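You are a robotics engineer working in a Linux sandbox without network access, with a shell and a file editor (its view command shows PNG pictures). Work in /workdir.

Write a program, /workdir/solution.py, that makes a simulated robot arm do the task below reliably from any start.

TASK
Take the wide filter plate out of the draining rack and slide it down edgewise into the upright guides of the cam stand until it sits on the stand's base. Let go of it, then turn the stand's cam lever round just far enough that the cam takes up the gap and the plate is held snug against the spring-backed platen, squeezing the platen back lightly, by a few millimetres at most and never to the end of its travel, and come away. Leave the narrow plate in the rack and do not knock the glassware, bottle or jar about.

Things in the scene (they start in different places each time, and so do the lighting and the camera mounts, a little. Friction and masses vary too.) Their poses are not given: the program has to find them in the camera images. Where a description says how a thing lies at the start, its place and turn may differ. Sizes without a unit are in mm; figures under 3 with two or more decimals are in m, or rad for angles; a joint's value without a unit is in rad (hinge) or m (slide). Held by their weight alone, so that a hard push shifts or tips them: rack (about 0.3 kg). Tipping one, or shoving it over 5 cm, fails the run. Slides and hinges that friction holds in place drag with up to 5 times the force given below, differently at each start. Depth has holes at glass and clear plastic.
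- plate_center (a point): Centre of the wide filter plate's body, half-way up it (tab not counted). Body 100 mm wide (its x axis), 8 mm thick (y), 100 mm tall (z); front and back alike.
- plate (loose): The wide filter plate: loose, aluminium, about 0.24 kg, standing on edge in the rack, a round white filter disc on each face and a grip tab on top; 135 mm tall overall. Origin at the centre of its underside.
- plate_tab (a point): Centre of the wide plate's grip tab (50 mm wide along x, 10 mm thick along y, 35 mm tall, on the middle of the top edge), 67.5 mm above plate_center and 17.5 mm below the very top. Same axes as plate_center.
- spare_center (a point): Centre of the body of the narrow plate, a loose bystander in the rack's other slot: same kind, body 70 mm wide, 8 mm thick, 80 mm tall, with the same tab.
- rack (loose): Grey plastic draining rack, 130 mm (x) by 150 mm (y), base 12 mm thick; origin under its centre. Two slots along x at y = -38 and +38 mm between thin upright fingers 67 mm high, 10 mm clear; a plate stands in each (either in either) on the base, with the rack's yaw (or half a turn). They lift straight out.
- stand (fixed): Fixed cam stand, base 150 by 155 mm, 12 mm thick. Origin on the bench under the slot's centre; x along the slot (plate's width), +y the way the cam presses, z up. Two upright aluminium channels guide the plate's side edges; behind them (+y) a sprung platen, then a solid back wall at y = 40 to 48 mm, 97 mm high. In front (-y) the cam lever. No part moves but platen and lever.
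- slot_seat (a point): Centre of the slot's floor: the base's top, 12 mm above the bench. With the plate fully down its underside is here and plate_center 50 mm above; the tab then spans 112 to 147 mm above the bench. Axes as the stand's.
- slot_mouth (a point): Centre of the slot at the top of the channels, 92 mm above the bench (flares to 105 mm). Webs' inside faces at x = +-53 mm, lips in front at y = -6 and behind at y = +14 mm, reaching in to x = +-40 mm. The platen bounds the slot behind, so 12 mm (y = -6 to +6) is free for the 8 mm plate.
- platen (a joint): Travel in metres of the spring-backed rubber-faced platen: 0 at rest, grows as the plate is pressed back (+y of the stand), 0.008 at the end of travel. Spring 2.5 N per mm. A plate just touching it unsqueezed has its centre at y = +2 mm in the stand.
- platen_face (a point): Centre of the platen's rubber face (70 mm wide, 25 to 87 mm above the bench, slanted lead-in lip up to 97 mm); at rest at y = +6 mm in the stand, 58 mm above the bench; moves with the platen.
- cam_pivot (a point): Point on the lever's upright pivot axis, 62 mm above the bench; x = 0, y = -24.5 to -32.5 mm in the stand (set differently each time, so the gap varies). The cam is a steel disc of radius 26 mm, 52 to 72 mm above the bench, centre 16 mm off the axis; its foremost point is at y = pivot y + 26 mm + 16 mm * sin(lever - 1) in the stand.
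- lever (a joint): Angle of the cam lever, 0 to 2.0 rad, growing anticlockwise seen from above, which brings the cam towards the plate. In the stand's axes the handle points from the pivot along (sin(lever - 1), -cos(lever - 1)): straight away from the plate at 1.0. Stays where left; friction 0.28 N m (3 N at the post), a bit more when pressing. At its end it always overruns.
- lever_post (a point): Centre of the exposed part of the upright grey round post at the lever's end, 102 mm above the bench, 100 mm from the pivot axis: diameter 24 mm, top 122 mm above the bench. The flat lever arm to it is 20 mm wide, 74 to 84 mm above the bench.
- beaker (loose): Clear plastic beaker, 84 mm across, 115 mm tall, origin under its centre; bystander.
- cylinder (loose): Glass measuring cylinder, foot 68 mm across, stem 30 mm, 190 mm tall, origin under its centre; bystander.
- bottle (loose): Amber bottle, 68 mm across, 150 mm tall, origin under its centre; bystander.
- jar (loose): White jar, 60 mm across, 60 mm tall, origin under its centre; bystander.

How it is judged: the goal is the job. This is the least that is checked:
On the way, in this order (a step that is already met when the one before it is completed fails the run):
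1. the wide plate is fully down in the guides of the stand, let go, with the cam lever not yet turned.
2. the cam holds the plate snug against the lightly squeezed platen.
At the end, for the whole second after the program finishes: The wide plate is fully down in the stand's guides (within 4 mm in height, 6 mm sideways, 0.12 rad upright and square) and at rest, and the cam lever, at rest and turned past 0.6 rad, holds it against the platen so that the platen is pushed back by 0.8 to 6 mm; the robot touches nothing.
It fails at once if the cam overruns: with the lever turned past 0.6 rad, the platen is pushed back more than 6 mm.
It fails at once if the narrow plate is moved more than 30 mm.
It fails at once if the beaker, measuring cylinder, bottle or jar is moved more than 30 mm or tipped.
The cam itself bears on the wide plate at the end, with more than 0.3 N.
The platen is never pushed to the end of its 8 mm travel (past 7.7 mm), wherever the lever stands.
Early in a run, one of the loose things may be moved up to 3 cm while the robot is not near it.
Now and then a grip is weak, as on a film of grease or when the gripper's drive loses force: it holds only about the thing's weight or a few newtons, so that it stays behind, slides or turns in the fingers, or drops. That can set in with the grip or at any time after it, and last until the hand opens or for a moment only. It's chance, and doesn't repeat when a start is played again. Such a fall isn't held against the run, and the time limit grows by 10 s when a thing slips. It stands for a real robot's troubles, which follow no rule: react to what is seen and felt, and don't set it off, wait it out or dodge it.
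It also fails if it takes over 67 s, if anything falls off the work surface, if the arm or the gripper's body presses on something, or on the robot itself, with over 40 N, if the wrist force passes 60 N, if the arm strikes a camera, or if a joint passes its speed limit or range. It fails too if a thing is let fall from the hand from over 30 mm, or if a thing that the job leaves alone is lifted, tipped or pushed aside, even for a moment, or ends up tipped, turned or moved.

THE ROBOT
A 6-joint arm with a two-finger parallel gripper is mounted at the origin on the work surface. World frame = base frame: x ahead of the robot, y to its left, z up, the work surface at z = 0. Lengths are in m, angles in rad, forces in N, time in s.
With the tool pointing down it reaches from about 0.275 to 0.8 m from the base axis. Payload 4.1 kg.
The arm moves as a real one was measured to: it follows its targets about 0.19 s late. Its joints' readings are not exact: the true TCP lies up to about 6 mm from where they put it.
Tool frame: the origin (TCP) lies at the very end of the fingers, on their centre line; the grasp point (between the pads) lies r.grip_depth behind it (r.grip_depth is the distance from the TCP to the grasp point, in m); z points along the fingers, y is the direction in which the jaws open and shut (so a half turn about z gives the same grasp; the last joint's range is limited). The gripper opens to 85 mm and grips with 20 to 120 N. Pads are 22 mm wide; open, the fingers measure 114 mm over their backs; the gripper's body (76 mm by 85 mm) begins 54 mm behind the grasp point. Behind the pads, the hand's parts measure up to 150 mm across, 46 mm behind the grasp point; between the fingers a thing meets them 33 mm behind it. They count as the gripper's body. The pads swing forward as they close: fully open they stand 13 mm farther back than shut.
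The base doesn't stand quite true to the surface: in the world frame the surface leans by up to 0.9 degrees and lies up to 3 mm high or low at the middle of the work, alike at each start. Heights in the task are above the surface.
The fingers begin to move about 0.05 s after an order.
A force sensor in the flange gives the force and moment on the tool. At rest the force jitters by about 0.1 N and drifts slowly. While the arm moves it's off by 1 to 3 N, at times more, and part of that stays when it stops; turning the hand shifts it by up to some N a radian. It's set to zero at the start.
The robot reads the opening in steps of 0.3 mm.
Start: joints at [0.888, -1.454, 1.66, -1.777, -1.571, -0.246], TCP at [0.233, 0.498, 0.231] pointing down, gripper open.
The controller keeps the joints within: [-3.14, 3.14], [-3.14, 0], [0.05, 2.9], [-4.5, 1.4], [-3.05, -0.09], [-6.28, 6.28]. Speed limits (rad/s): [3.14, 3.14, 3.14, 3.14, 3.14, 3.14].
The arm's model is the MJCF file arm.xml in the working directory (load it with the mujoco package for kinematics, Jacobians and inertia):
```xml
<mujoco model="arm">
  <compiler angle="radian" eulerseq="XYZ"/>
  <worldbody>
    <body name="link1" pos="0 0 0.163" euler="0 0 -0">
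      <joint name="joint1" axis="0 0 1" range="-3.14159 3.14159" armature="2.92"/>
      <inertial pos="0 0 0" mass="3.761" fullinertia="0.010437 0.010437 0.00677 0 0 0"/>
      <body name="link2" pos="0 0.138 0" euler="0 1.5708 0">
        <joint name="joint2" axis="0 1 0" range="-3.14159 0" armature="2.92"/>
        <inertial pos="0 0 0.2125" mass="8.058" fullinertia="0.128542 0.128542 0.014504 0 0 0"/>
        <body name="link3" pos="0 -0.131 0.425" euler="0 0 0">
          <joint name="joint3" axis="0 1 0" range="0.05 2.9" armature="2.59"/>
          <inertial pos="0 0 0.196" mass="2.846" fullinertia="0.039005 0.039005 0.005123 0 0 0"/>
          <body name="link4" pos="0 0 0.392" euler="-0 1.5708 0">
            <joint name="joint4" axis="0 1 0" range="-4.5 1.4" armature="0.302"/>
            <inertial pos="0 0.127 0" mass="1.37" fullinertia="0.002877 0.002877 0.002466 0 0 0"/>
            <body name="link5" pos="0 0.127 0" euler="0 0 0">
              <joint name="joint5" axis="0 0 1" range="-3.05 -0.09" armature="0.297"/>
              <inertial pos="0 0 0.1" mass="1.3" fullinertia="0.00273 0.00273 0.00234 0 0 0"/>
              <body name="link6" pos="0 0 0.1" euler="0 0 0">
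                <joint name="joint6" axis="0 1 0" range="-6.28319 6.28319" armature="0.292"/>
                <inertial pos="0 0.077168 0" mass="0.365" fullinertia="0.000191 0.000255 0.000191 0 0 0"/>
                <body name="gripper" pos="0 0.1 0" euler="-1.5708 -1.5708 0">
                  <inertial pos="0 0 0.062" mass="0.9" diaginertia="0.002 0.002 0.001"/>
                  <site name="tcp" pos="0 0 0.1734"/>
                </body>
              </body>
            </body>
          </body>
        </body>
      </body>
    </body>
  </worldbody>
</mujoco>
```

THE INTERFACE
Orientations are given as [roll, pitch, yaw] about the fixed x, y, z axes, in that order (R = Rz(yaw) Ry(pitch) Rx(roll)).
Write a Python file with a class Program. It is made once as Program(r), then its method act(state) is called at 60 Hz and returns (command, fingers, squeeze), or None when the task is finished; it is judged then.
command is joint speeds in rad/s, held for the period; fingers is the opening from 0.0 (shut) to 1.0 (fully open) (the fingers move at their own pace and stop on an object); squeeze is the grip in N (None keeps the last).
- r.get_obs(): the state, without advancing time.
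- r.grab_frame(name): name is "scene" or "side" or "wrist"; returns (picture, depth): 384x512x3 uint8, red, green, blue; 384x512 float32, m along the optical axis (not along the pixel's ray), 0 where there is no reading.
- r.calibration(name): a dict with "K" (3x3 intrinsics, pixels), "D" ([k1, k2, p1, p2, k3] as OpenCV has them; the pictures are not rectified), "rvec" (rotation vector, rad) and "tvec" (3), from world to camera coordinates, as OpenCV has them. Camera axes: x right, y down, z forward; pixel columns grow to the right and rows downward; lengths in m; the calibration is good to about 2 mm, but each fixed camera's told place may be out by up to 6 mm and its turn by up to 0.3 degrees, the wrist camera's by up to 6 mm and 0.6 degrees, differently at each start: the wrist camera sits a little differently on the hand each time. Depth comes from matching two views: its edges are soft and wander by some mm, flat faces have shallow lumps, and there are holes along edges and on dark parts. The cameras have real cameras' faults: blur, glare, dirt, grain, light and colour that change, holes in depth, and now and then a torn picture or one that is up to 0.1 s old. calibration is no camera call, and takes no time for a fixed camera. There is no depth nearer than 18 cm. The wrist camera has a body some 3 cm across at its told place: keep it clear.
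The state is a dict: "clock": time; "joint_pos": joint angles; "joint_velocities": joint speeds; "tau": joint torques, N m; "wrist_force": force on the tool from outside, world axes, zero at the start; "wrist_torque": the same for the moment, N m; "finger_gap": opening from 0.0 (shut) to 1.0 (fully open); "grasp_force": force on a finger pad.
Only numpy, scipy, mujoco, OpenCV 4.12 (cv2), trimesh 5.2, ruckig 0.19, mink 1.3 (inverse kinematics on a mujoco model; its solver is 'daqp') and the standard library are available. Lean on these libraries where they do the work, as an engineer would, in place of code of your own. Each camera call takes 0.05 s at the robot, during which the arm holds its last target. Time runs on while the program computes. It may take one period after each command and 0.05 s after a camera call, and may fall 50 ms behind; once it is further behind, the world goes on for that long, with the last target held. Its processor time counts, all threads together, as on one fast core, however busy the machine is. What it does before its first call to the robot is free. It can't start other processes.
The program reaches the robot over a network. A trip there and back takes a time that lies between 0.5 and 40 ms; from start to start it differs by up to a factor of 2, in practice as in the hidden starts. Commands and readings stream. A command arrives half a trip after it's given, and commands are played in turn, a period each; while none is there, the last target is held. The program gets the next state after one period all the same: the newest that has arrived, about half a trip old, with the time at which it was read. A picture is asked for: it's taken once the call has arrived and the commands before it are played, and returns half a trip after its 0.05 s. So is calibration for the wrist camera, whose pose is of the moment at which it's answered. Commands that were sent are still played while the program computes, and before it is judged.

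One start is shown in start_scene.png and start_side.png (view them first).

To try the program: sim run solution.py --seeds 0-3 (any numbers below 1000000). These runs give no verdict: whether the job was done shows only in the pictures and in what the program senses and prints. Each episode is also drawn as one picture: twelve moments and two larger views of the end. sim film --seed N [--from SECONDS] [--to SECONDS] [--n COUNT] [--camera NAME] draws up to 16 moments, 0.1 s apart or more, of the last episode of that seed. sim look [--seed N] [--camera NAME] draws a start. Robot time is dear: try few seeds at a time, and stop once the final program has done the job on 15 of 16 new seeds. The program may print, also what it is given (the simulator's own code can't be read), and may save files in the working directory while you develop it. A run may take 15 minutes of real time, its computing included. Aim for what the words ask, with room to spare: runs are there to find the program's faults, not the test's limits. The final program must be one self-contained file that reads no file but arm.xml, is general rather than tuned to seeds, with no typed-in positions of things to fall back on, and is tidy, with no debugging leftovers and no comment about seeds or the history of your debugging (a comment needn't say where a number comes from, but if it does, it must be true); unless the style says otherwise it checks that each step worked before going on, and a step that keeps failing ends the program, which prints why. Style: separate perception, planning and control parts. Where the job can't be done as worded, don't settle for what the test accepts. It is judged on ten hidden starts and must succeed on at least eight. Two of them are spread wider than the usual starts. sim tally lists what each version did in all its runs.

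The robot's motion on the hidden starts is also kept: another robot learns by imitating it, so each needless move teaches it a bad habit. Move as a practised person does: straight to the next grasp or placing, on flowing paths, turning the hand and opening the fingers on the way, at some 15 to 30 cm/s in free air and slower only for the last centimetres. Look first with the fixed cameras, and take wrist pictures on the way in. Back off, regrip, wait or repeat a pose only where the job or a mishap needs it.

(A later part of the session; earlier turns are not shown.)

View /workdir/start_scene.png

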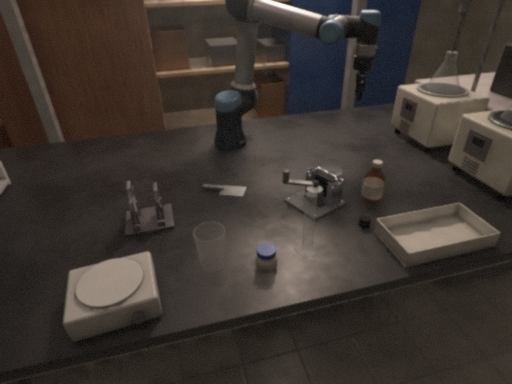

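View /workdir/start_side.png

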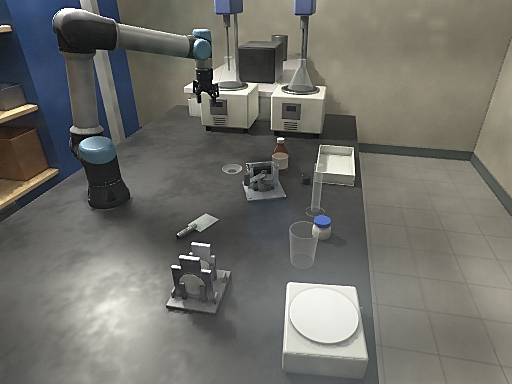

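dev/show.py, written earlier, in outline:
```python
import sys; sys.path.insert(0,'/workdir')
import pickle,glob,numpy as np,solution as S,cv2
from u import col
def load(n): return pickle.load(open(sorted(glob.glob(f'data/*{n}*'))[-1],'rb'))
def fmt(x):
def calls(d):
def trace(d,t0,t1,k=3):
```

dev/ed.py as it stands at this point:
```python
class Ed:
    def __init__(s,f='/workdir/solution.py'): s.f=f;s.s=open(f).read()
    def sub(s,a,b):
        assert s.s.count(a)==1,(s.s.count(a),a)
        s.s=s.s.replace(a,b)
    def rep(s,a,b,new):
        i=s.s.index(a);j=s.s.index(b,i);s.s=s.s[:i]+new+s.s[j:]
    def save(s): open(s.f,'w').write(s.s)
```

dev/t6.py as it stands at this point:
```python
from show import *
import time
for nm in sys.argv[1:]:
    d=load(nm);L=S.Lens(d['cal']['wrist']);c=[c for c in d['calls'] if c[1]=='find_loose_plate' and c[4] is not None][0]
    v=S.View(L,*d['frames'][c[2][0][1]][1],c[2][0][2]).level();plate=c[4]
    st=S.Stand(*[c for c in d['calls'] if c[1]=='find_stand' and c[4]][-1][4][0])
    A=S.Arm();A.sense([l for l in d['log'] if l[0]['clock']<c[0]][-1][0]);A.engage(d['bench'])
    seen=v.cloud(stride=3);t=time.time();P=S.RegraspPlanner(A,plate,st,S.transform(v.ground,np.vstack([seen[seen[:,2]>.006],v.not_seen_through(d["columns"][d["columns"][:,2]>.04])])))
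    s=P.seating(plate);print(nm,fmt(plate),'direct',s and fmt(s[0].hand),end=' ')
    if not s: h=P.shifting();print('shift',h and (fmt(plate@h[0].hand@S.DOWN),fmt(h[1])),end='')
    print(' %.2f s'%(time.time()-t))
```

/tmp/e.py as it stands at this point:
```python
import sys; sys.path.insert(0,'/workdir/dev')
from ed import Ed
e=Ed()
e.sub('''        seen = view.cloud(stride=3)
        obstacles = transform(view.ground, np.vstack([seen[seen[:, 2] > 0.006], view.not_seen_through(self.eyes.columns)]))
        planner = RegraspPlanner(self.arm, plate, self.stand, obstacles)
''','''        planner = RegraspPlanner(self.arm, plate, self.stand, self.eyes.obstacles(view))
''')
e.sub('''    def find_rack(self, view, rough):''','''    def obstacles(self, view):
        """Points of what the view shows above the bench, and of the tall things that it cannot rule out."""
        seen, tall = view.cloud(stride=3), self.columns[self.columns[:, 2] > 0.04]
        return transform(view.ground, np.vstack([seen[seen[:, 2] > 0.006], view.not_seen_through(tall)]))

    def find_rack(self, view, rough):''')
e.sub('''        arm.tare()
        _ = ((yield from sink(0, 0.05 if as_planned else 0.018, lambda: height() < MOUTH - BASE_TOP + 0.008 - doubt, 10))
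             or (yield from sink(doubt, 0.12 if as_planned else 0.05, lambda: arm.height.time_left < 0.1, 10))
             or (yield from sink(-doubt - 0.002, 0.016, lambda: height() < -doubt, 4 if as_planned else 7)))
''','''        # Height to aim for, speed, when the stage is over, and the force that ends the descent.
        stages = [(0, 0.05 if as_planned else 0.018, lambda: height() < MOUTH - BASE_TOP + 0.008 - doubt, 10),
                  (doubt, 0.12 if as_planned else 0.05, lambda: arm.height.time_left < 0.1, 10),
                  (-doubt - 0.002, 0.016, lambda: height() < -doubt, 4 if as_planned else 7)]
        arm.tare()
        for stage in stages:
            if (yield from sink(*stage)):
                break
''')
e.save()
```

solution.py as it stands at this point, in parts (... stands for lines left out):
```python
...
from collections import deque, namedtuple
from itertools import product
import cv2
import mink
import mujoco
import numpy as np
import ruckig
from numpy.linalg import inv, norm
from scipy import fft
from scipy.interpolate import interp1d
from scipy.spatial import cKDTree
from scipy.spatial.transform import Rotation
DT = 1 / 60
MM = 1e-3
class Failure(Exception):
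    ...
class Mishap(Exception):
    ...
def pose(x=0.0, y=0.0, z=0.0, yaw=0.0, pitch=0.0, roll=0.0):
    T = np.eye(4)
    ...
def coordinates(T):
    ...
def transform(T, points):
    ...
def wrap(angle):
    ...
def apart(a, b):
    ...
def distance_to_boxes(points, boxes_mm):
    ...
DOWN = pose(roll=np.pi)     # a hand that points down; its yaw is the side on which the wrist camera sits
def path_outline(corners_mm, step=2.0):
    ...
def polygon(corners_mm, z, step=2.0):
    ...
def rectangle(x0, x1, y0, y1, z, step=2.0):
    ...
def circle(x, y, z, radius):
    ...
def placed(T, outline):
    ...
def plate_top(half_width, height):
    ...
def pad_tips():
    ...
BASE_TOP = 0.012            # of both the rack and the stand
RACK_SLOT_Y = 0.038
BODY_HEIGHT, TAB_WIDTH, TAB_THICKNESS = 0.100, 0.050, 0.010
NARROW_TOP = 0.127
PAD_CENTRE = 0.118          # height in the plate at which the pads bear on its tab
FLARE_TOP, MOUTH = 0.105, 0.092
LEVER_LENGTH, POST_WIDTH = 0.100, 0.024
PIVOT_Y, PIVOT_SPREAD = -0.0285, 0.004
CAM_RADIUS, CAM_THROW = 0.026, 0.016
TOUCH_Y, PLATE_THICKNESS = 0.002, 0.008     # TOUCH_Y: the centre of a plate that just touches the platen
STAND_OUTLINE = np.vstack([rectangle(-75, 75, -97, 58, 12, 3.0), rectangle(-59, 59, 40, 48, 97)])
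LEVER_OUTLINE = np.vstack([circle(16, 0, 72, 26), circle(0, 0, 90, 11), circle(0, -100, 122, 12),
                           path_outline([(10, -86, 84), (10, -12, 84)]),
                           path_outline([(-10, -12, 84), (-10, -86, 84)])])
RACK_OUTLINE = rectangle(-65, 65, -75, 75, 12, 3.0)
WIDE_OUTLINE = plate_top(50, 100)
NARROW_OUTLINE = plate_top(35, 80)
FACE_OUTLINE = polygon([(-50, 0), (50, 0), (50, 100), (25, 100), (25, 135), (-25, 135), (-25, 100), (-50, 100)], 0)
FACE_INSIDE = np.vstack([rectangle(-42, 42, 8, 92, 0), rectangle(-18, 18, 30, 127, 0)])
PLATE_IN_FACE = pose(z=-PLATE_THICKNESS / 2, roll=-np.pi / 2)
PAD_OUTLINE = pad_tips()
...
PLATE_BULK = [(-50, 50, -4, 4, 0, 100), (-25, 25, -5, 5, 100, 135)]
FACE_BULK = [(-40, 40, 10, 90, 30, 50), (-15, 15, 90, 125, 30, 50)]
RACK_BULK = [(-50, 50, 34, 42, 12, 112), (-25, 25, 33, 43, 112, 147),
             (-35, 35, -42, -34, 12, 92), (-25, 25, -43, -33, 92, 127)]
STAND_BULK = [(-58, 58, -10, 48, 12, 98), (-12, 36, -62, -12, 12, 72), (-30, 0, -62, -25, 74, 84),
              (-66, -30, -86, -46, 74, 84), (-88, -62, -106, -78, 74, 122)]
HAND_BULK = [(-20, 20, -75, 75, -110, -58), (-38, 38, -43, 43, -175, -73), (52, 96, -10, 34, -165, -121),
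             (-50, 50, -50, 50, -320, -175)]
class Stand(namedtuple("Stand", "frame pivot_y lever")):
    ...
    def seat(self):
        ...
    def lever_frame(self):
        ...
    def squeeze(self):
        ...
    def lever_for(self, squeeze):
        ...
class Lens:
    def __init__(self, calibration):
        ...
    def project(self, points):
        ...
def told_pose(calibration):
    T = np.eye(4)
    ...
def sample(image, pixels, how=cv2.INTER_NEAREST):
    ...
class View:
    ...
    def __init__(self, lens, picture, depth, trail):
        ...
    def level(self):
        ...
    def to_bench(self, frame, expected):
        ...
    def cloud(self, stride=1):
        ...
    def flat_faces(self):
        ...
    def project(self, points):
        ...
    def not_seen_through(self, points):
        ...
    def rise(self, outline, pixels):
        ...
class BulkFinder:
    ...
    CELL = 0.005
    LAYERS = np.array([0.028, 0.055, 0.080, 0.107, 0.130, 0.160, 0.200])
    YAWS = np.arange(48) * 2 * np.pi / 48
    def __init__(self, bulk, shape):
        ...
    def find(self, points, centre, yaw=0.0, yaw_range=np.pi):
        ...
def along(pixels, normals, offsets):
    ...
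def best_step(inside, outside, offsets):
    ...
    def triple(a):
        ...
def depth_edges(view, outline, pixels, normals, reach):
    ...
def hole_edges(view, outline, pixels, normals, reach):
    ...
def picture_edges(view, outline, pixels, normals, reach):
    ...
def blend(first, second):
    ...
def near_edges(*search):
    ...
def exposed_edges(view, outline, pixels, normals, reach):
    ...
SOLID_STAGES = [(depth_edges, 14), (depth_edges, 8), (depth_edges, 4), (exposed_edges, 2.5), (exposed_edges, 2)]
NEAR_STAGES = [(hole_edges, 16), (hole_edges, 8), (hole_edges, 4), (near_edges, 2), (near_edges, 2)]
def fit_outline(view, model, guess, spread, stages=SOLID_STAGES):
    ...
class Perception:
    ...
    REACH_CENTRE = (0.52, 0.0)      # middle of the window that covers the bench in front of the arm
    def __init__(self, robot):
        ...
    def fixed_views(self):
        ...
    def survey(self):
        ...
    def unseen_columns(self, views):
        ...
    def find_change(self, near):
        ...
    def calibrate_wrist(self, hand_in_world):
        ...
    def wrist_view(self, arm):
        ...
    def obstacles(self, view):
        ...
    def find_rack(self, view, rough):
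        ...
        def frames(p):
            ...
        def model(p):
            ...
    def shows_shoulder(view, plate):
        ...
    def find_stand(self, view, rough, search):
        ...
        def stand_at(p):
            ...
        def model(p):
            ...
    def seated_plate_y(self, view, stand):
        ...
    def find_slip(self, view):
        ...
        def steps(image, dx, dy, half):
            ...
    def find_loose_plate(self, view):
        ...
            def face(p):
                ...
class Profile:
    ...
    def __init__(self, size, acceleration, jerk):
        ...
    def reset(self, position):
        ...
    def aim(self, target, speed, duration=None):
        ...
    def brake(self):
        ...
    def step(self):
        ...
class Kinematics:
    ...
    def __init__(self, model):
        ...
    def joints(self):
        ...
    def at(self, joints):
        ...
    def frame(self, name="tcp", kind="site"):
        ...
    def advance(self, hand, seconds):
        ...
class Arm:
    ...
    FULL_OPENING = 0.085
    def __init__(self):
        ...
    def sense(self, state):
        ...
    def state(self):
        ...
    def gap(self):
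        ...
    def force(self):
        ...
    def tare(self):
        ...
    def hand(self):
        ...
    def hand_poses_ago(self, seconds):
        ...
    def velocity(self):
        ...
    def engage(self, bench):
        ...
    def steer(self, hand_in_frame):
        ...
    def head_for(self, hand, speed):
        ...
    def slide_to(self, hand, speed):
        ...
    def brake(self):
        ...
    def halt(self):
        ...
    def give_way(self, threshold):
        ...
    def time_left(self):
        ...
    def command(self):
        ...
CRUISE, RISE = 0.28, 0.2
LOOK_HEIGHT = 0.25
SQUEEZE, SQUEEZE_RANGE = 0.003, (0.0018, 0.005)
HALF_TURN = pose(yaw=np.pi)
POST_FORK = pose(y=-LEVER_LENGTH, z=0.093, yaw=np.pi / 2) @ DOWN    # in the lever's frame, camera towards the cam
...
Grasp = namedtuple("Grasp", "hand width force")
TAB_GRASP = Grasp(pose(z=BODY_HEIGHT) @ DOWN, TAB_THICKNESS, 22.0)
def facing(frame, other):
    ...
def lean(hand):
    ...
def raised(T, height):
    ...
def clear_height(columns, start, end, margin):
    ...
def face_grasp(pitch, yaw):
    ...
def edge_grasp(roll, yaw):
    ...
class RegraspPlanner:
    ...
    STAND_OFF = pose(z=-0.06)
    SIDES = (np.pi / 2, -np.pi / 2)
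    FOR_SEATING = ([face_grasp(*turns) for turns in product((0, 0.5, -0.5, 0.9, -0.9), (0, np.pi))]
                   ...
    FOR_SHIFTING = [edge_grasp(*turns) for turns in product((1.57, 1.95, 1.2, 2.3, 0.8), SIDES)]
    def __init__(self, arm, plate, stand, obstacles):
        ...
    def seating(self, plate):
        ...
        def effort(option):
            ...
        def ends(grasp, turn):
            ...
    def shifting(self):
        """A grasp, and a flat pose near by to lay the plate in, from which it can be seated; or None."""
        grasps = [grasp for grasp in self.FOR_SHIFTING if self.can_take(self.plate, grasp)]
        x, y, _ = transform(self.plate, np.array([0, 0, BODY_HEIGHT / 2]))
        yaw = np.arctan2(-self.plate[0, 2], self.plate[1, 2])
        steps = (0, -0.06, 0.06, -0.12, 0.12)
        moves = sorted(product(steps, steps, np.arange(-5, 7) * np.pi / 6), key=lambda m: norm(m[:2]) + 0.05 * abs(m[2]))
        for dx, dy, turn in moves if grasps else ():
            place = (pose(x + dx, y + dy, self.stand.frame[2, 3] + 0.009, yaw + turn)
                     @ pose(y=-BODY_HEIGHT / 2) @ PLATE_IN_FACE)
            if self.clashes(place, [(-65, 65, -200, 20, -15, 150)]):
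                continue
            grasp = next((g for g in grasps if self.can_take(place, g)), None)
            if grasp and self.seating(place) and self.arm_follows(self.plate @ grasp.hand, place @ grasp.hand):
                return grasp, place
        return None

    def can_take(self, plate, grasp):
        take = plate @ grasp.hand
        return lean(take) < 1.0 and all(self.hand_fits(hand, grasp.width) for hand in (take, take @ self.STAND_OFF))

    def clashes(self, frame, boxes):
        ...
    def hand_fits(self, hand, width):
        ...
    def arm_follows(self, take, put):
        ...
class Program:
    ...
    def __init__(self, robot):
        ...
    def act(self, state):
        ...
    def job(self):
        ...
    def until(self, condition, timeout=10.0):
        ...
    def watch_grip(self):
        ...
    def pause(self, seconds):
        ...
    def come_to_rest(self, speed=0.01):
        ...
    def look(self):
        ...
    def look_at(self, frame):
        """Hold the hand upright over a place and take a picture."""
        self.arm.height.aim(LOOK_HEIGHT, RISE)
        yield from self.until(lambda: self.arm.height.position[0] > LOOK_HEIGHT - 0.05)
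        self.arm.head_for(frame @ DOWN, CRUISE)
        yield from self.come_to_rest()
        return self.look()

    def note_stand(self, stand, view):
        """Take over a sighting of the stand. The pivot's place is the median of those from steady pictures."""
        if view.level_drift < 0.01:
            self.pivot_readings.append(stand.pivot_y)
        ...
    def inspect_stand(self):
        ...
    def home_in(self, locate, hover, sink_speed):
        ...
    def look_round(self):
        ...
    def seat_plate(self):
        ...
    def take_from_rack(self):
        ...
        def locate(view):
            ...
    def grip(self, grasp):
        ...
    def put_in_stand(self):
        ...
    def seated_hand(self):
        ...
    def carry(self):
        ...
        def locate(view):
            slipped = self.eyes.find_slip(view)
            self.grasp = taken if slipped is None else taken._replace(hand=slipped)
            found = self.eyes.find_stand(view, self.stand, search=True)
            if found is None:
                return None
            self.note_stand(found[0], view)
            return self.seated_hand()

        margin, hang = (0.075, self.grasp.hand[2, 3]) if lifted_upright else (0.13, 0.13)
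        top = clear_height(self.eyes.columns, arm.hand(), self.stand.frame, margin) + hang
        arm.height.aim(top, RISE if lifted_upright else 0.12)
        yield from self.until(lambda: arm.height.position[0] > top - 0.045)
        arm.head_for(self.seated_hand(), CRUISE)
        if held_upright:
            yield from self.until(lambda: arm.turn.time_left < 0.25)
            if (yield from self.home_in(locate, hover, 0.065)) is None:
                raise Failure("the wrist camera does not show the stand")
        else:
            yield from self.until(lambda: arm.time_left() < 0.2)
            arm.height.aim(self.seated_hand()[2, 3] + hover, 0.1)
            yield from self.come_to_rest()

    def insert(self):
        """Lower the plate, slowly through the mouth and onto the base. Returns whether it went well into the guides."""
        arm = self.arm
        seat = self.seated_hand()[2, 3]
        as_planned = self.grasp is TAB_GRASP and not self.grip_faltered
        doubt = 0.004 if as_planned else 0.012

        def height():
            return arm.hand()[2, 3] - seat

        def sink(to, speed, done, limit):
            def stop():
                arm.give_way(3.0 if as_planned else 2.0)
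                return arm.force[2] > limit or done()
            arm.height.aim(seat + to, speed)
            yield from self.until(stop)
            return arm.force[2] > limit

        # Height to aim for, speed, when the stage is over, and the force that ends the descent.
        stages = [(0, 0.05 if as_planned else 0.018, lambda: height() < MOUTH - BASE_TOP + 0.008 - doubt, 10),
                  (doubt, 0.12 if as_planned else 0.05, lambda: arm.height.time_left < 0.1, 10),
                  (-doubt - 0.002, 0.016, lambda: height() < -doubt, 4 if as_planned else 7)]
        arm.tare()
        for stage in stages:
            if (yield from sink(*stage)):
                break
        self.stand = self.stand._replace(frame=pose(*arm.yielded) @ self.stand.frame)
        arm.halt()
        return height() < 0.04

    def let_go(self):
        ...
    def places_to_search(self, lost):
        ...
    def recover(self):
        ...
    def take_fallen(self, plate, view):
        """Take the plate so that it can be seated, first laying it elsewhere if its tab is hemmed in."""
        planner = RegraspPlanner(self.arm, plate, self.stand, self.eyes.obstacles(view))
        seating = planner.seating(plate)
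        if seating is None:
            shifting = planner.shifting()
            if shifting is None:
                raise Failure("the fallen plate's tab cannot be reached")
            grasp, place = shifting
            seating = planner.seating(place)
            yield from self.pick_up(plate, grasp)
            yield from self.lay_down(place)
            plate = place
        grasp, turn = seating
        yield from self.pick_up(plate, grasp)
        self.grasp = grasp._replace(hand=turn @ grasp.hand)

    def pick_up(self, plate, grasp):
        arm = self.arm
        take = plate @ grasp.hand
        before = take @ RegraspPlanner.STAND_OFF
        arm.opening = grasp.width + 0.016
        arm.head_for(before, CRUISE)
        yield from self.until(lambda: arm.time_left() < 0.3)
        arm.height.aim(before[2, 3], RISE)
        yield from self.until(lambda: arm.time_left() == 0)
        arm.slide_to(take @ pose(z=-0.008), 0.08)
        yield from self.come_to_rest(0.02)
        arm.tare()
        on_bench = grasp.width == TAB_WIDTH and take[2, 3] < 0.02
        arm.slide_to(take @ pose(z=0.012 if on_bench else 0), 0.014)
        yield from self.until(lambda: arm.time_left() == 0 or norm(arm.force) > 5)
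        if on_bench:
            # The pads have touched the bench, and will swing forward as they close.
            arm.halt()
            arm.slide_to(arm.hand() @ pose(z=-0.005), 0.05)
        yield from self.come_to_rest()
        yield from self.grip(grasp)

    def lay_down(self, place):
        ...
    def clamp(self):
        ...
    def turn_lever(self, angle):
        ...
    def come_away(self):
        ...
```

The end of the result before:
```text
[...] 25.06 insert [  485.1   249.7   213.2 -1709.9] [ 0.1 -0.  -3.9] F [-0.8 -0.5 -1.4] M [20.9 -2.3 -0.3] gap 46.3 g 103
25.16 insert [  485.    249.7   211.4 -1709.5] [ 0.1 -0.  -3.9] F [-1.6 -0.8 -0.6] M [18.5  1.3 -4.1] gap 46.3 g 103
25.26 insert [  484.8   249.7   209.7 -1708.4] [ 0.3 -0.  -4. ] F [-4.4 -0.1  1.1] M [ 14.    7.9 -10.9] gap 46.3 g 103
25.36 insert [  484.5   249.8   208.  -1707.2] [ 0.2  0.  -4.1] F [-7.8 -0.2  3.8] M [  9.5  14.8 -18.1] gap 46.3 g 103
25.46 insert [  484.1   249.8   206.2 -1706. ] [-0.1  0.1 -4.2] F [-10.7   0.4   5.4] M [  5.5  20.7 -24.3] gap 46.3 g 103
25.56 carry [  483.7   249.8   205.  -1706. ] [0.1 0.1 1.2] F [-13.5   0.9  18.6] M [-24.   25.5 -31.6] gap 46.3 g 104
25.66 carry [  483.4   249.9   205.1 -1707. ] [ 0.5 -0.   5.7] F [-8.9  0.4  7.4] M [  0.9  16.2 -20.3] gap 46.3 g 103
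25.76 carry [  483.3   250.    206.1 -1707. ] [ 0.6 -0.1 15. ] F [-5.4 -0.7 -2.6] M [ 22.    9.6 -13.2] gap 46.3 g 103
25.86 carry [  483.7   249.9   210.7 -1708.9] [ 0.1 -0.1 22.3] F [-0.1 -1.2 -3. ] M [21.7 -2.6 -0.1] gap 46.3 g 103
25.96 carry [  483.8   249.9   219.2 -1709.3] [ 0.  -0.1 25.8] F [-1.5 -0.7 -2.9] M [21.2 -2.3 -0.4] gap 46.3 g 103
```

```bash
cd /workdir && python dev/show.py run_485_250_13111 27.5 35 6 | grep insert; python dev/show.py run_536_140_13113 34.5 40 6 | tail -60
```

```bash
cd /workdir && cat > dev/t10.py <<'E'
from show import *
d=load(sys.argv[1]);ims=[]
for n,f,a,b in d['frames'][-3:]:
    im=f[0][...,::-1]
    if n=='wrist': ims.append(cv2.resize(im[170:330,160:320],(640,640),interpolation=cv2.INTER_CUBIC))
    else:
        L=S.Lens(d['cal'][n]);p=L.project(S.transform(S.inv(S.told_pose(d['cal'][n])),np.array([[.485,.25,.14]])))[0].astype(int)
        ims.append(cv2.resize(im[p[1]-50:p[1]+50,p[0]-50:p[0]+50],(640,640),interpolation=cv2.INTER_CUBIC))
cv2.imwrite('pics/a.png',np.hstack(ims))
E
python dev/t10.py run_485_250_13111
```

View /workdir/pics/a.png

```text
27.56 insert [  483.6   250.    227.2 -1709.7] [ 0.1 -0.  -1.1] F [ 0.3 -0.6 -2.1] M [21.  -2.3 -0.3] gap 46.3 g 103
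27.66 insert [  483.6   250.    226.8 -1709.9] [ 0.  -0.  -2.5] F [ 0.  -0.6 -1.9] M [20.8 -2.3 -0.3] gap 46.3 g 103
27.76 insert [  483.7   250.    225.9 -1710. ] [ 0.  -0.  -3.4] F [-0.5 -1.1 -1.7] M [20.8 -2.3 -0.3] gap 46.3 g 103
27.86 insert [  483.6   250.    224.4 -1709.9] [ 0.  -0.  -3.7] F [-0.4 -1.1 -1.4] M [20.9 -2.3 -0.3] gap 46.3 g 103
27.96 insert [  483.6   250.    222.7 -1709.9] [ 0.1 -0.  -3.8] F [-0.1 -0.9 -1.7] M [20.9 -2.4 -0.4] gap 46.3 g 103
28.06 insert [  483.6   250.    221.  -1709.9] [ 0.1 -0.  -3.9] F [-0.5 -1.1 -1.5] M [20.9 -2.3 -0.3] gap 46.3 g 103
28.16 insert [  483.6   250.    219.2 -1709.9] [ 0.1 -0.  -3.9] F [ 0.  -1.4 -2.2] M [20.8 -2.4 -0.4] gap 46.3 g 103
28.26 insert [  483.6   250.    217.4 -1709.9] [ 0.1 -0.  -3.9] F [-0.7 -0.9 -2.3] M [20.9 -2.3 -0.3] gap 46.3 g 103
28.36 insert [  483.6   250.    215.6 -1709.9] [ 0.1 -0.  -3.9] F [-0.1 -1.6 -2. ] M [20.8 -2.3 -0.4] gap 46.3 g 103
28.46 insert [  483.6   250.    213.8 -1709.8] [ 0.1 -0.  -3.9] F [-0.  -1.1 -1.6] M [20.9 -2.4 -0.5] gap 46.3 g 103
28.56 insert [  483.6   249.9   212.  -1709.8] [ 0.1 -0.  -3.9] F [-0.2 -1.2 -1.8] M [20.8 -2.3 -0.5] gap 46.3 g 103
28.66 insert [  483.6   250.    210.2 -1709.9] [ 0.1 -0.  -3.9] F [-0.1 -1.3 -2.1] M [20.9 -2.4 -0.3] gap 46.3 g 103
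28.76 insert [  483.6   250.    208.4 -1709.6] [ 0.1 -0.  -3.9] F [-1.6 -1.3 -0.9] M [18.6  1.  -3.8] gap 46.3 g 103
28.86 insert [  483.3   250.    206.7 -1708.4] [ 0.3 -0.1 -4. ] F [-4.8 -0.   1.6] M [ 14.4   7.6 -10.6] gap 46.3 g 103
30.96 insert [  483.1   250.    227.5 -1709.6] [ 0.1 -0.  -0.5] F [-0.5 -1.1 -2.2] M [21.  -2.3 -0.4] gap 46.3 g 103
31.06 insert [  483.1   250.    227.1 -1709.8] [ 0.1 -0.  -1.6] F [-0.4 -1.1 -2.2] M [20.8 -2.3 -0.4] gap 46.3 g 103
31.16 insert [  483.1   250.    226.6 -1710. ] [ 0.  -0.  -2.9] F [-0.5 -0.9 -2.2] M [20.8 -2.3 -0.4] gap 46.3 g 103
31.26 insert [  483.1   250.    225.4 -1710. ] [ 0.  -0.  -3.5] F [-0.5 -1.  -2. ] M [20.8 -2.3 -0.3] gap 46.3 g 103
31.36 insert [  483.1   250.    223.9 -1710. ] [ 0.  -0.  -3.8] F [-0.4 -0.8 -2.4] M [20.8 -2.4 -0.3] gap 46.3 g 103
31.46 insert [  483.1   250.    222.1 -1709.9] [ 0.  -0.  -3.8] F [-0.1 -0.9 -2.7] M [20.9 -2.3 -0.4] gap 46.3 g 103
31.56 insert [  483.1   250.    220.4 -1709.9] [ 0.1 -0.  -3.9] F [-0.3 -0.8 -2.4] M [20.8 -2.3 -0.3] gap 46.3 g 103
31.66 insert [  483.1   250.    218.6 -1709.9] [ 0.1 -0.  -3.9] F [-0.1 -0.9 -1.8] M [21.  -2.3 -0.4] gap 46.3 g 103
31.76 insert [  483.1   250.    216.8 -1709.9] [ 0.1 -0.  -3.9] F [-0.4 -0.7 -1.8] M [21.  -2.3 -0.3] gap 46.3 g 103
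31.86 insert [  483.1   250.    215.  -1709.9] [ 0.1 -0.  -3.9] F [-0.5 -0.4 -2.4] M [20.9 -2.3 -0.3] gap 46.3 g 103
31.96 insert [  483.1   250.    213.2 -1709.9] [ 0.1 -0.  -3.9] F [-0.1 -0.5 -1.7] M [21.  -2.4 -0.3] gap 46.3 g 103
32.06 insert [  483.1   250.    211.4 -1709.9] [ 0.1 -0.  -3.9] F [ 0.1 -0.2 -2.3] M [20.9 -2.3 -0.4] gap 46.3 g 103
32.16 insert [  483.1   250.    209.6 -1709.9] [ 0.1 -0.  -3.9] F [-0.1 -0.9 -2.5] M [20.9 -2.4 -0.4] gap 46.3 g 103
32.26 insert [  483.1   250.    207.8 -1709.9] [ 0.1 -0.  -3.9] F [-0.6 -1.  -1.2] M [20.  -1.1 -1.7] gap 46.3 g 103
32.36 insert [  482.9   250.    206.  -1708.8] [ 0.3 -0.  -4. ] F [-4.2 -0.4  1.3] M [15.5  5.6 -8.6] gap 46.3 g 103
8.86 find_change  [ 0.5 -0. ] cpu 0.086
10.39 find_loose_plate drift 1.0 0.1 [  472.5   -94.6    14.2   293.4    20.7 -1581. ] cpu 0.062
11.98 find_stand drift 1.3 0.0 (([538.4 142.    7.5 182.6  -2.1   0.9], -31.1, 177.5), None) cpu 0.044
41.94 find_stand drift 3.9 1.6 (([538.5 142.9   7.3 175.3  -0.    1.2], -31.5, 236.8), 0.6) cpu 0.048
47.85 find_stand drift 0.1 4.2 (([536.1 139.7   6.1 181.4  -5.9  -9.5], -31.5, 1402.1), 4.4) cpu 0.028
34.58 carry [  538.6   139.6   244.9 -1386.4] [ -0.    0.1 -15.3] F [ 3.6 -7.6 -4.5] M [-17.5  -4.    1.4] gap 46.3 g 103
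34.68 carry [  538.5   139.6   236.7 -1386.7] [ 0.1  0.1 -7.5] F [ 4.3 -7.2 -5.3] M [-17.9  -4.    1.5] gap 46.3 g 103
34.78 carry [  538.5   139.6   232.  -1386.8] [ 0.1  0.1 -2.8] F [ 4.8 -7.6 -6.2] M [-17.8  -4.    1.6] gap 46.3 g 103
34.88 carry [  538.5   139.6   230.  -1386.6] [ 0.1  0.1 -0.9] F [ 4.2 -8.1 -5.4] M [-17.5  -4.    1.7] gap 46.3 g 103
34.98 insert [  538.5   139.7   229.3 -1386.5] [ 0.1  0.  -0.9] F [ 4.1 -7.9 -5.5] M [-17.4  -4.    1.6] gap 46.3 g 103
35.08 insert [  538.5   139.7   228.9 -1386.4] [ 0.1  0.  -2.3] F [ 4.1 -7.9 -4.8] M [-17.1  -3.9   1.7] gap 46.3 g 103
35.18 insert [  538.5   139.6   228.  -1386.3] [ 0.1  0.1 -3.2] F [ 4.3 -8.2 -5.3] M [-17.1  -3.9   1.7] gap 46.3 g 103
35.28 insert [  538.5   139.6   226.6 -1386.3] [ 0.1  0.1 -3.6] F [ 4.4 -7.8 -5.3] M [-17.2  -4.    1.6] gap 46.3 g 103
35.38 insert [  538.5   139.7   224.9 -1386.3] [ 0.1  0.  -3.7] F [ 3.9 -7.6 -5.7] M [-17.2  -4.    1.6] gap 46.3 g 103
35.48 insert [  538.5   139.7   223.2 -1386.4] [ 0.1  0.1 -3.7] F [ 4.3 -7.3 -5.3] M [-17.3  -4.    1.5] gap 46.3 g 103
35.58 insert [  538.5   139.6   221.4 -1386.4] [ 0.1  0.1 -3.8] F [ 4.1 -6.7 -5.4] M [-17.3  -4.    1.5] gap 46.3 g 103
35.68 insert [  538.5   139.7   219.6 -1386.4] [ 0.1  0.  -3.8] F [ 5.  -6.9 -5.8] M [-17.4  -4.    1.5] gap 46.3 g 103
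35.78 insert [  538.5   139.7   217.8 -1386.4] [ 0.1  0.  -3.8] F [ 4.6 -7.6 -5.2] M [-17.3  -4.    1.5] gap 46.3 g 103
35.88 insert [  538.5   139.6   216.  -1386.4] [ 0.1  0.1 -3.8] F [ 4.2 -7.7 -4.8] M [-17.3  -3.9   1.6] gap 46.3 g 103
35.98 insert [  538.5   139.7   214.2 -1386.4] [ 0.1  0.  -3.8] F [ 4.2 -6.9 -5.4] M [-17.3  -4.    1.5] gap 46.3 g 103
36.08 insert [  538.5   139.7   212.4 -1386.4] [ 0.1  0.1 -3.8] F [ 3.9 -7.8 -5.8] M [-17.3  -4.    1.5] gap 46.3 g 103
36.18 insert [  538.5   139.7   210.6 -1386.4] [ 0.1  0.  -3.8] F [ 4.2 -7.5 -5.4] M [-17.3  -3.9   1.5] gap 46.3 g 103
36.28 insert [  538.5   139.7   208.8 -1386.3] [ 0.1  0.  -3.8] F [ 4.8 -7.  -4.8] M [-16.   -3.8   1.6] gap 46.3 g 103
36.38 insert [  538.5   139.7   207.  -1386.3] [ 0.1 -0.  -3.8] F [ 3.8 -6.8 -4.9] M [-14.4  -3.7   1.7] gap 46.3 g 103
36.48 insert [  538.5   139.8   205.3 -1386.3] [ 0.1 -0.1 -3.9] F [ 3.6 -6.7 -4.9] M [-12.8  -3.5   1.9] gap 46.3 g 103
36.58 insert [  538.5   139.8   203.5 -1386.2] [ 0.1 -0.1 -4. ] F [ 3.7 -6.  -4.5] M [-11.   -3.3   2. ] gap 46.3 g 103
36.68 insert [  538.5   139.8   201.7 -1386.4] [ 0.1 -0.1 -6.1] F [ 3.5 -6.3 -4.8] M [-11.1  -2.5   0.9] gap 46.3 g 103
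36.78 insert [  538.5   139.8   199.3 -1386.4] [ 0.1 -0.1 -8.7] F [ 3.8 -6.1 -4.9] M [-11.9  -2.9   0.7] gap 46.3 g 103
36.88 insert [  538.5   139.8   195.7 -1386.4] [  0.1  -0.1 -10.1] F [ 4.3 -4.7 -5.1] M [-11.8  -2.9   0.5] gap 46.3 g 103
36.98 insert [  538.5   139.8   191.2 -1386.4] [  0.1   0.  -10.6] F [ 4.5 -4.8 -4.8] M [-11.6  -2.9   0.5] gap 46.3 g 103
37.08 insert [  538.5   139.9   186.4 -1386.5] [  0.1  -0.  -10.8] F [ 4.1 -5.  -4.5] M [-11.4  -2.9   0.4] gap 46.3 g 103
37.18 insert [  538.5   140.    181.5 -1386.5] [  0.1  -0.  -10.9] F [ 3.9 -5.8 -5.5] M [-11.2  -2.8   0.4] gap 46.3 g 103
37.28 insert [  538.5   140.    176.5 -1386.5] [  0.1  -0.  -10.9] F [ 4.2 -5.5 -5. ] M [-10.9  -2.8   0.3] gap 46.3 g 103
37.38 insert [  538.5   140.1   171.5 -1386.6] [  0.1  -0.1 -10.9] F [ 4.3 -5.5 -4.9] M [-10.6  -2.6   0.3] gap 46.3 g 103
37.48 insert [  538.4   140.2   166.5 -1386.6] [  0.1  -0.1 -10.9] F [ 4.6 -5.2 -5.3] M [-10.4  -2.8   0.3] gap 46.3 g 103
37.58 insert [  538.4   140.2   161.5 -1386.6] [  0.1  -0.  -10.9] F [ 4.  -4.9 -5.4] M [-9.9 -2.6  0.1] gap 46.3 g 103
37.68 insert [  538.4   140.3   156.5 -1386.6] [  0.1  -0.  -11. ] F [ 4.9 -4.8 -5.7] M [-9.5 -2.5  0.2] gap 46.3 g 103
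37.78 insert [  538.4   140.4   151.5 -1386.5] [  0.1   0.  -10.3] F [ 3.8 -4.2 -4.3] M [-9.  -2.4  0.1] gap 46.3 g 103
37.88 insert [  538.4   140.5   146.6 -1386.6] [ 0.1  0.1 -6.2] F [ 4.  -3.3 -5.1] M [-8.8 -2.4  0.1] gap 46.3 g 103
37.98 insert [  538.3   140.7   142.9 -1386.8] [ 0.2  0.2 -1.7] F [ 3.9 -4.1 -4.7] M [-9.3 -2.4  0.2] gap 46.3 g 103
38.08 insert [  538.3   140.8   141.5 -1386.8] [ 0.2  0.2 -1.5] F [ 3.6 -4.1 -4.8] M [-9.5 -2.3  0.2] gap 46.3 g 103
38.18 insert [  538.3   141.    140.9 -1386.5] [ 0.1  0.2 -2.5] F [ 3.7 -3.7 -4.8] M [-9.8 -2.5  0.2] gap 46.3 g 103
38.28 insert [  538.3   141.2   139.8 -1386.5] [ 0.1  0.2 -3.1] F [ 4.1 -4.4 -4.9] M [-10.5  -2.7   0.2] gap 46.3 g 103
38.38 insert [  538.3   141.3   138.4 -1386.5] [ 0.1  0.1 -3.3] F [ 4.2 -5.1 -4.7] M [-11.1  -2.8   0.3] gap 46.3 g 103
38.48 insert [  538.3   141.5   136.9 -1386.5] [ 0.1  0.1 -3.4] F [ 4.1 -5.5 -5.3] M [-11.6  -2.9   0.4] gap 46.3 g 103
38.58 insert [  538.2   141.6   135.3 -1386.5] [ 0.1  0.  -3.4] F [ 4.3 -5.1 -5.7] M [-12.   -3.    0.5] gap 46.3 g 103
38.68 insert [  538.2   141.6   133.7 -1386.5] [ 0.1  0.  -3.4] F [ 4.2 -5.8 -5.3] M [-12.4  -3.    0.5] gap 46.3 g 103
38.78 insert [  538.2   141.7   132.1 -1386.5] [ 0.1 -0.  -3.4] F [ 3.9 -5.4 -5. ] M [-12.6  -3.1   0.4] gap 46.3 g 103
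38.88 insert [  538.2   141.8   130.5 -1386.5] [ 0.1 -0.  -3.4] F [ 3.6 -5.6 -5.3] M [-12.7  -3.1   0.6] gap 46.3 g 103
38.98 insert [  538.2   141.8   128.9 -1386.5] [ 0.1 -0.  -3.4] F [ 3.6 -5.5 -5.7] M [-12.9  -3.1   0.6] gap 46.3 g 103
39.08 insert [  538.2   141.8   127.3 -1386.5] [ 0.1 -0.1 -3.4] F [ 3.4 -6.7 -5.5] M [-13.   -3.1   0.7] gap 46.3 g 103
39.18 insert [  538.2   141.9   125.7 -1386.5] [ 0.2 -0.1 -3.4] F [ 3.4 -6.2 -4.9] M [-13.   -3.1   0.8] gap 46.3 g 103
39.28 let_go [  538.4   142.    124.5 -1385.9] [-0.1 -0.2  0.1] F [ 1.5 -7.4  7.5] M [9.3 2.4 5.5] gap 46.3 g 104
39.38 let_go [  538.6   142.    123.9 -1384.9] [-0.3 -0.2  0.7] F [ 3.7 -7.7 -3.2] M [-11.9  -2.8   1.6] gap 50.9 g 0
39.48 _stand/look_at [  538.3   141.8   123.9 -1386. ] [ 0.  -0.   1.5] F [ 4.  -7.5 -3.3] M [-12.   -3.    1.6] gap 63.8 g 0
39.58 _stand/look_at [  538.3   141.8   124.5 -1386. ] [ 0.  -0.   6.6] F [ 3.8 -7.6 -2.7] M [-12.1  -3.    1.5] gap 64.1 g 0
39.68 _stand/look_at [  538.3   141.8   126.3 -1386.4] [ 0.1 -0.  17.4] F [ 3.6 -7.2 -3.5] M [-12.5  -3.2   1.5] gap 64.1 g 0
39.78 _stand/look_at [  538.3   141.8   132.2 -1386.7] [ 0.1 -0.  29.9] F [ 3.8 -6.2 -4. ] M [-12.7  -3.3   1.4] gap 64.1 g 0
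39.88 _stand/look_at [  538.3   141.7   143.6 -1386.8] [-0.   0.  38.5] F [ 5.  -6.7 -4.8] M [-12.6  -3.3   1.5] gap 64.1 g 0
39.98 _stand/look_at [  538.5   141.7   159.8 -1386.5] [-0.2  0.1 42.3] F [ 3.3 -6.2 -4.1] M [-12.3  -3.2   1.4] gap 64.1 g 0
```

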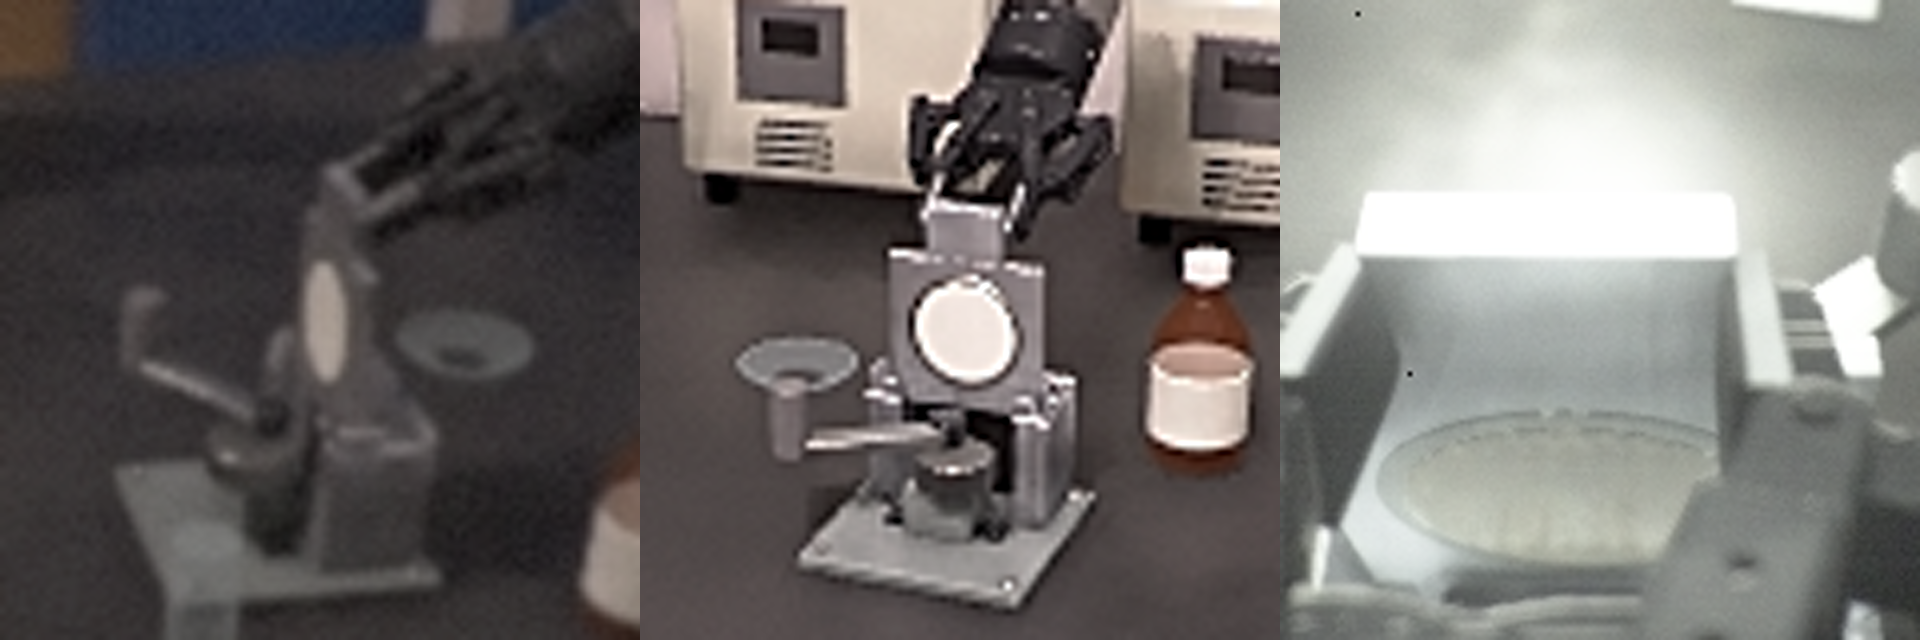

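```bash
cd /workdir && cat > dev/t11.py <<'E'
from show import *
d=load(sys.argv[1]);last=None;out=[]
for st,ph,q,op,F in d['log']:
    f=np.linalg.norm(st['wrist_force'])
    if not out or out[-1][0]!=ph: out.append([ph,0,0])
    if f>out[-1][1]: out[-1][1:]=[f,st['clock']]
for o in out: print(o[0],'%.1f at %.2f'%tuple(o[1:]))
E
python dev/t11.py run_536_140_13113
```

View /workdir/pics/film_43_20.png

```text
look_round 0.0 at 0.00
take_from_rack/home_in 9.0 at 3.94
take_from_rack 7.9 at 5.31
take_from_rack/grip 6.8 at 5.64
carry 9.4 at 6.59
recover 6.7 at 8.22
recover/look_at 6.8 at 9.54
recover/inspect_stand/look_at 6.4 at 11.44
recover/take_fallen/pick_up 18.8 at 17.73
recover/take_fallen/pick_up/grip 19.6 at 18.32
recover/take_fallen/lay_down 54.9 at 18.98
recover/take_fallen/pick_up 28.9 at 29.53
recover/take_fallen/pick_up/grip 7.3 at 30.13
carry 15.8 at 30.15
insert 10.8 at 35.73
let_go 16.6 at 39.33
let_go/inspect_stand/look_at 11.2 at 40.17
turn_lever 9.9 at 46.37
come_away 9.7 at 46.38
```

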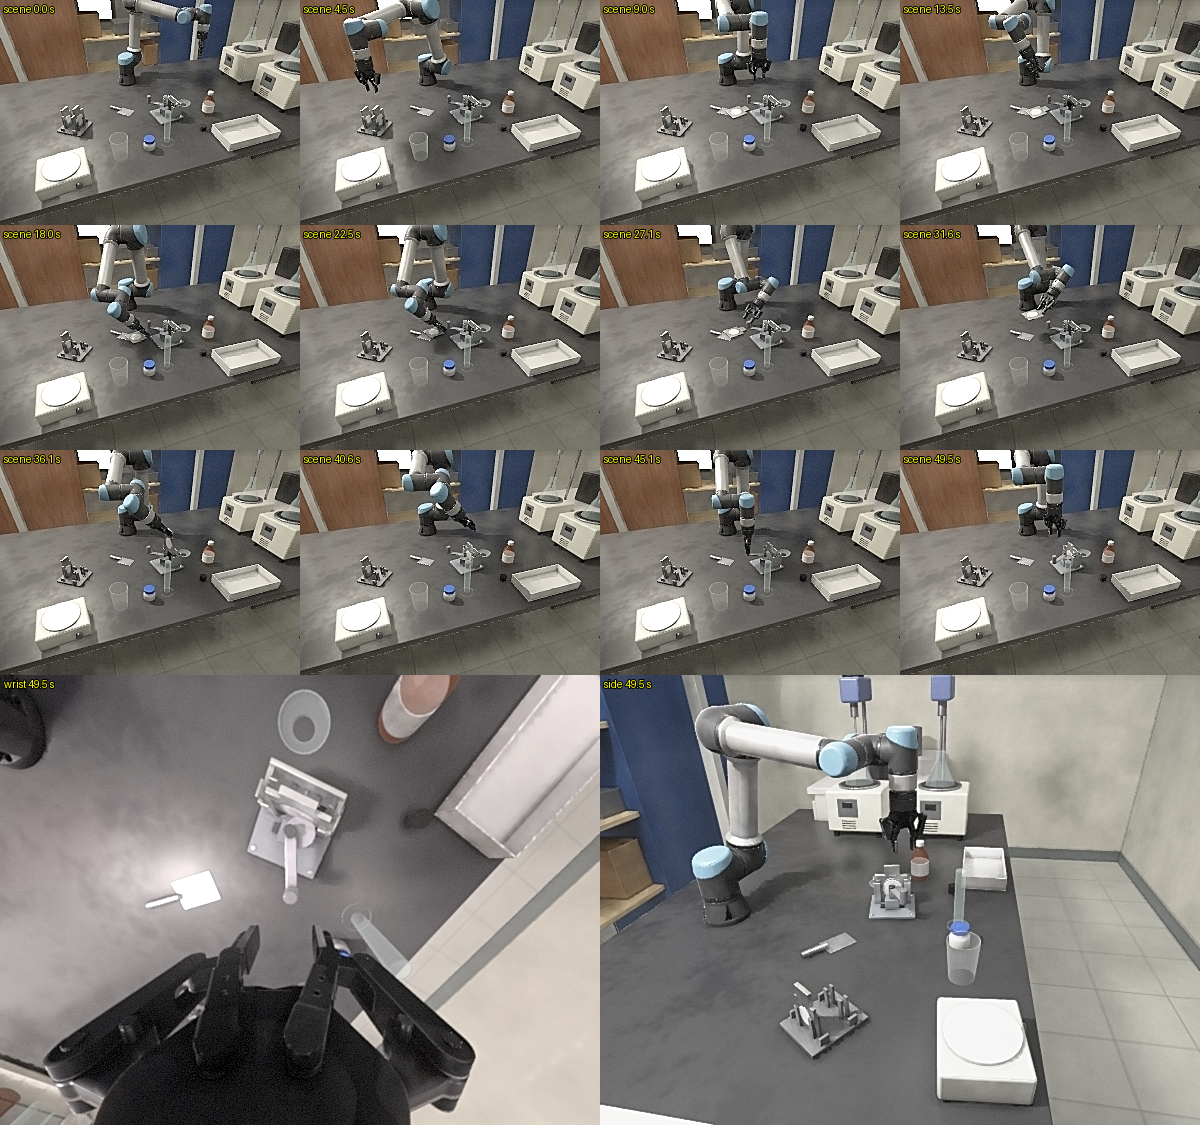

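```bash
cd /workdir && cat > /tmp/e.py <<'E'
import sys; sys.path.insert(0,'/workdir/dev')
from ed import Ed
e=Ed()
e.sub('''        take = plate @ grasp.hand
        return lean(take) < 1.0 and all(self.hand_fits(hand, grasp.width) for hand in (take, take @ self.STAND_OFF))
''','''        """Whether the hand has room to come in along its fingers, grip, and leave straight up."""
        take = plate @ grasp.hand
        passes = [take, take @ self.STAND_OFF] + [pose(z=lift) @ take for lift in (0.03, 0.06, 0.09)]
        return lean(take) < 1.0 and all(self.hand_fits(hand, grasp.width) for hand in passes)
''')
e.sub('''        self.stand = self.stand._replace(frame=pose(*arm.yielded) @ self.stand.frame)
        arm.halt()
        return height() < 0.04
''','''        inside, push = height() < 0.04, arm.force[:2]
        # If the plate has caught, the flares' push shows which way to move for the next try.
        shift = arm.yielded + (0 if inside else 0.0025 * push / max(norm(push), 5.0))
        self.stand = self.stand._replace(frame=pose(*shift) @ self.stand.frame)
        arm.halt()
        return inside
''')
e.save()
E
python /tmp/e.py && python dev/t6.py run_538_142_9107 run_536_140_13113 run_555_167_9106 run_555_168_13114 run_487_249_9105 29811 29808
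```

```text
run_538_142_9107 [  489.   -112.9    14.4   401.     29.7 -1580.9] direct None shift None 0.02 s
run_536_140_13113 [  472.5   -94.6    14.2   293.4    20.7 -1581. ] direct None shift None 0.02 s
run_555_167_9106 [  563.9   -32.1     9.7   139.4    -8.  -1456.5] direct None shift ('[ 546.8   89.1   21.7 1714.6 -493.5   -9.1]', '[  624.    -92.4     9.1   140.4     0.  -1570.8]') 0.09 s
run_555_168_13114 [  524.5   -51.9     9.4   531.5     0.5 -1573.3] direct None shift None 0.01 s
run_487_249_9105 [  482.    -85.7     6.8 -1610.5    -8.3 -1542.1] direct [    0.      0.5   111.3  1570.8 -1050.   3141.6]  0.04 s
29811 [  514.3   -84.8    11.6   600.1    31.2 -1576. ] direct [    0.     -2.2   108.7 -1570.8   800.   3141.6]  0.04 s
29808 [  563.7  -234.2    10.3  -405.5    -2.2 -1564.6] direct [   0.    -2.2  108.7 1570.8 -800.  3141.6]  0.04 s
```

```bash
cd /workdir && cat > /tmp/e.py <<'E'
import sys; sys.path.insert(0,'/workdir/dev')
from ed import Ed
e=Ed()
e.sub('''        """Whether the hand has room to come in along its fingers, grip, and leave straight up."""
        take = plate @ grasp.hand
        passes = [take, take @ self.STAND_OFF] + [pose(z=lift) @ take for lift in (0.03, 0.06, 0.09)]
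        return lean(take) < 1.0 and all(self.hand_fits(hand, grasp.width) for hand in passes)
''','''        """Whether the hand has room to come down from above and then in along its fingers."""
        take = plate @ grasp.hand
        return lean(take) < 1.0 and self.hand_fits(take, grasp.width) and self.open_above(take @ self.STAND_OFF, grasp)

    def open_above(self, hand, grasp):
        return all(self.hand_fits(pose(z=lift) @ hand, grasp.width) for lift in (0, 0.03, 0.06, 0.09))
''')
e.sub('''            grasp = next((g for g in grasps if self.can_take(place, g)), None)
''','''            grasp = next((g for g in grasps if self.open_above(place @ g.hand, g)), None)
''')
e.sub('''            yield from self.pick_up(plate, grasp)
            yield from self.lay_down(place)''','''            yield from self.pick_up(plate, grasp, planner)
            yield from self.lay_down(place)''')
e.sub('''        yield from self.pick_up(plate, grasp)
        self.grasp = grasp._replace(hand=turn @ grasp.hand)

    def pick_up(self, plate, grasp):
        arm = self.arm
        take = plate @ grasp.hand
        before = take @ RegraspPlanner.STAND_OFF
''','''        yield from self.pick_up(plate, grasp, planner)
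        self.grasp = grasp._replace(hand=turn @ grasp.hand)

    def pick_up(self, plate, grasp, planner):
        """Come in along the fingers, feeling for the bench, and grip. Backs out again if something is overhead."""
        arm = self.arm
        take = plate @ grasp.hand
        before = take @ planner.STAND_OFF
''')
e.sub('''        yield from self.come_to_rest()
        yield from self.grip(grasp)

''','''        yield from self.come_to_rest()
        yield from self.grip(grasp)
        if not planner.open_above(take, grasp):
            arm.slide_to(before, 0.08)
            yield from self.until(lambda: arm.time_left() == 0)

''')
e.save()
E
python /tmp/e.py && python dev/t6.py run_538_142_9107 run_536_140_13113 run_555_167_9106 run_555_168_13114 run_487_249_9105 29811 29808
```

```text
run_538_142_9107 [  489.   -112.9    14.4   401.     29.7 -1580.9] direct [    0.     -2.2   108.7 -1570.8   800.   3141.6]  0.10 s
run_536_140_13113 [  472.5   -94.6    14.2   293.4    20.7 -1581. ] direct None shift ('[ 435.8   26.9   14.7 1846.1 -718.8   27.5]', '[  412.5   -94.6    11.1   293.6     0.  -1570.8]') 0.14 s
run_555_167_9106 [  563.9   -32.1     9.7   139.4    -8.  -1456.5] direct None shift ('[ 546.8   89.1   21.7 1714.6 -493.5   -9.1]', '[  624.    -92.4     9.1   140.4     0.  -1570.8]') 0.10 s
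run_555_168_13114 [  524.5   -51.9     9.4   531.5     0.5 -1573.3] direct None shift None 0.01 s
run_487_249_9105 [  482.    -85.7     6.8 -1610.5    -8.3 -1542.1] direct [    0.      0.5   111.3  1570.8 -1050.   3141.6]  0.06 s
29811 [  514.3   -84.8    11.6   600.1    31.2 -1576. ] direct [    0.     -2.2   108.7 -1570.8   800.   3141.6]  0.09 s
29808 [  563.7  -234.2    10.3  -405.5    -2.2 -1564.6] direct [   0.    -2.2  108.7 1570.8 -800.  3141.6]  0.08 s
```

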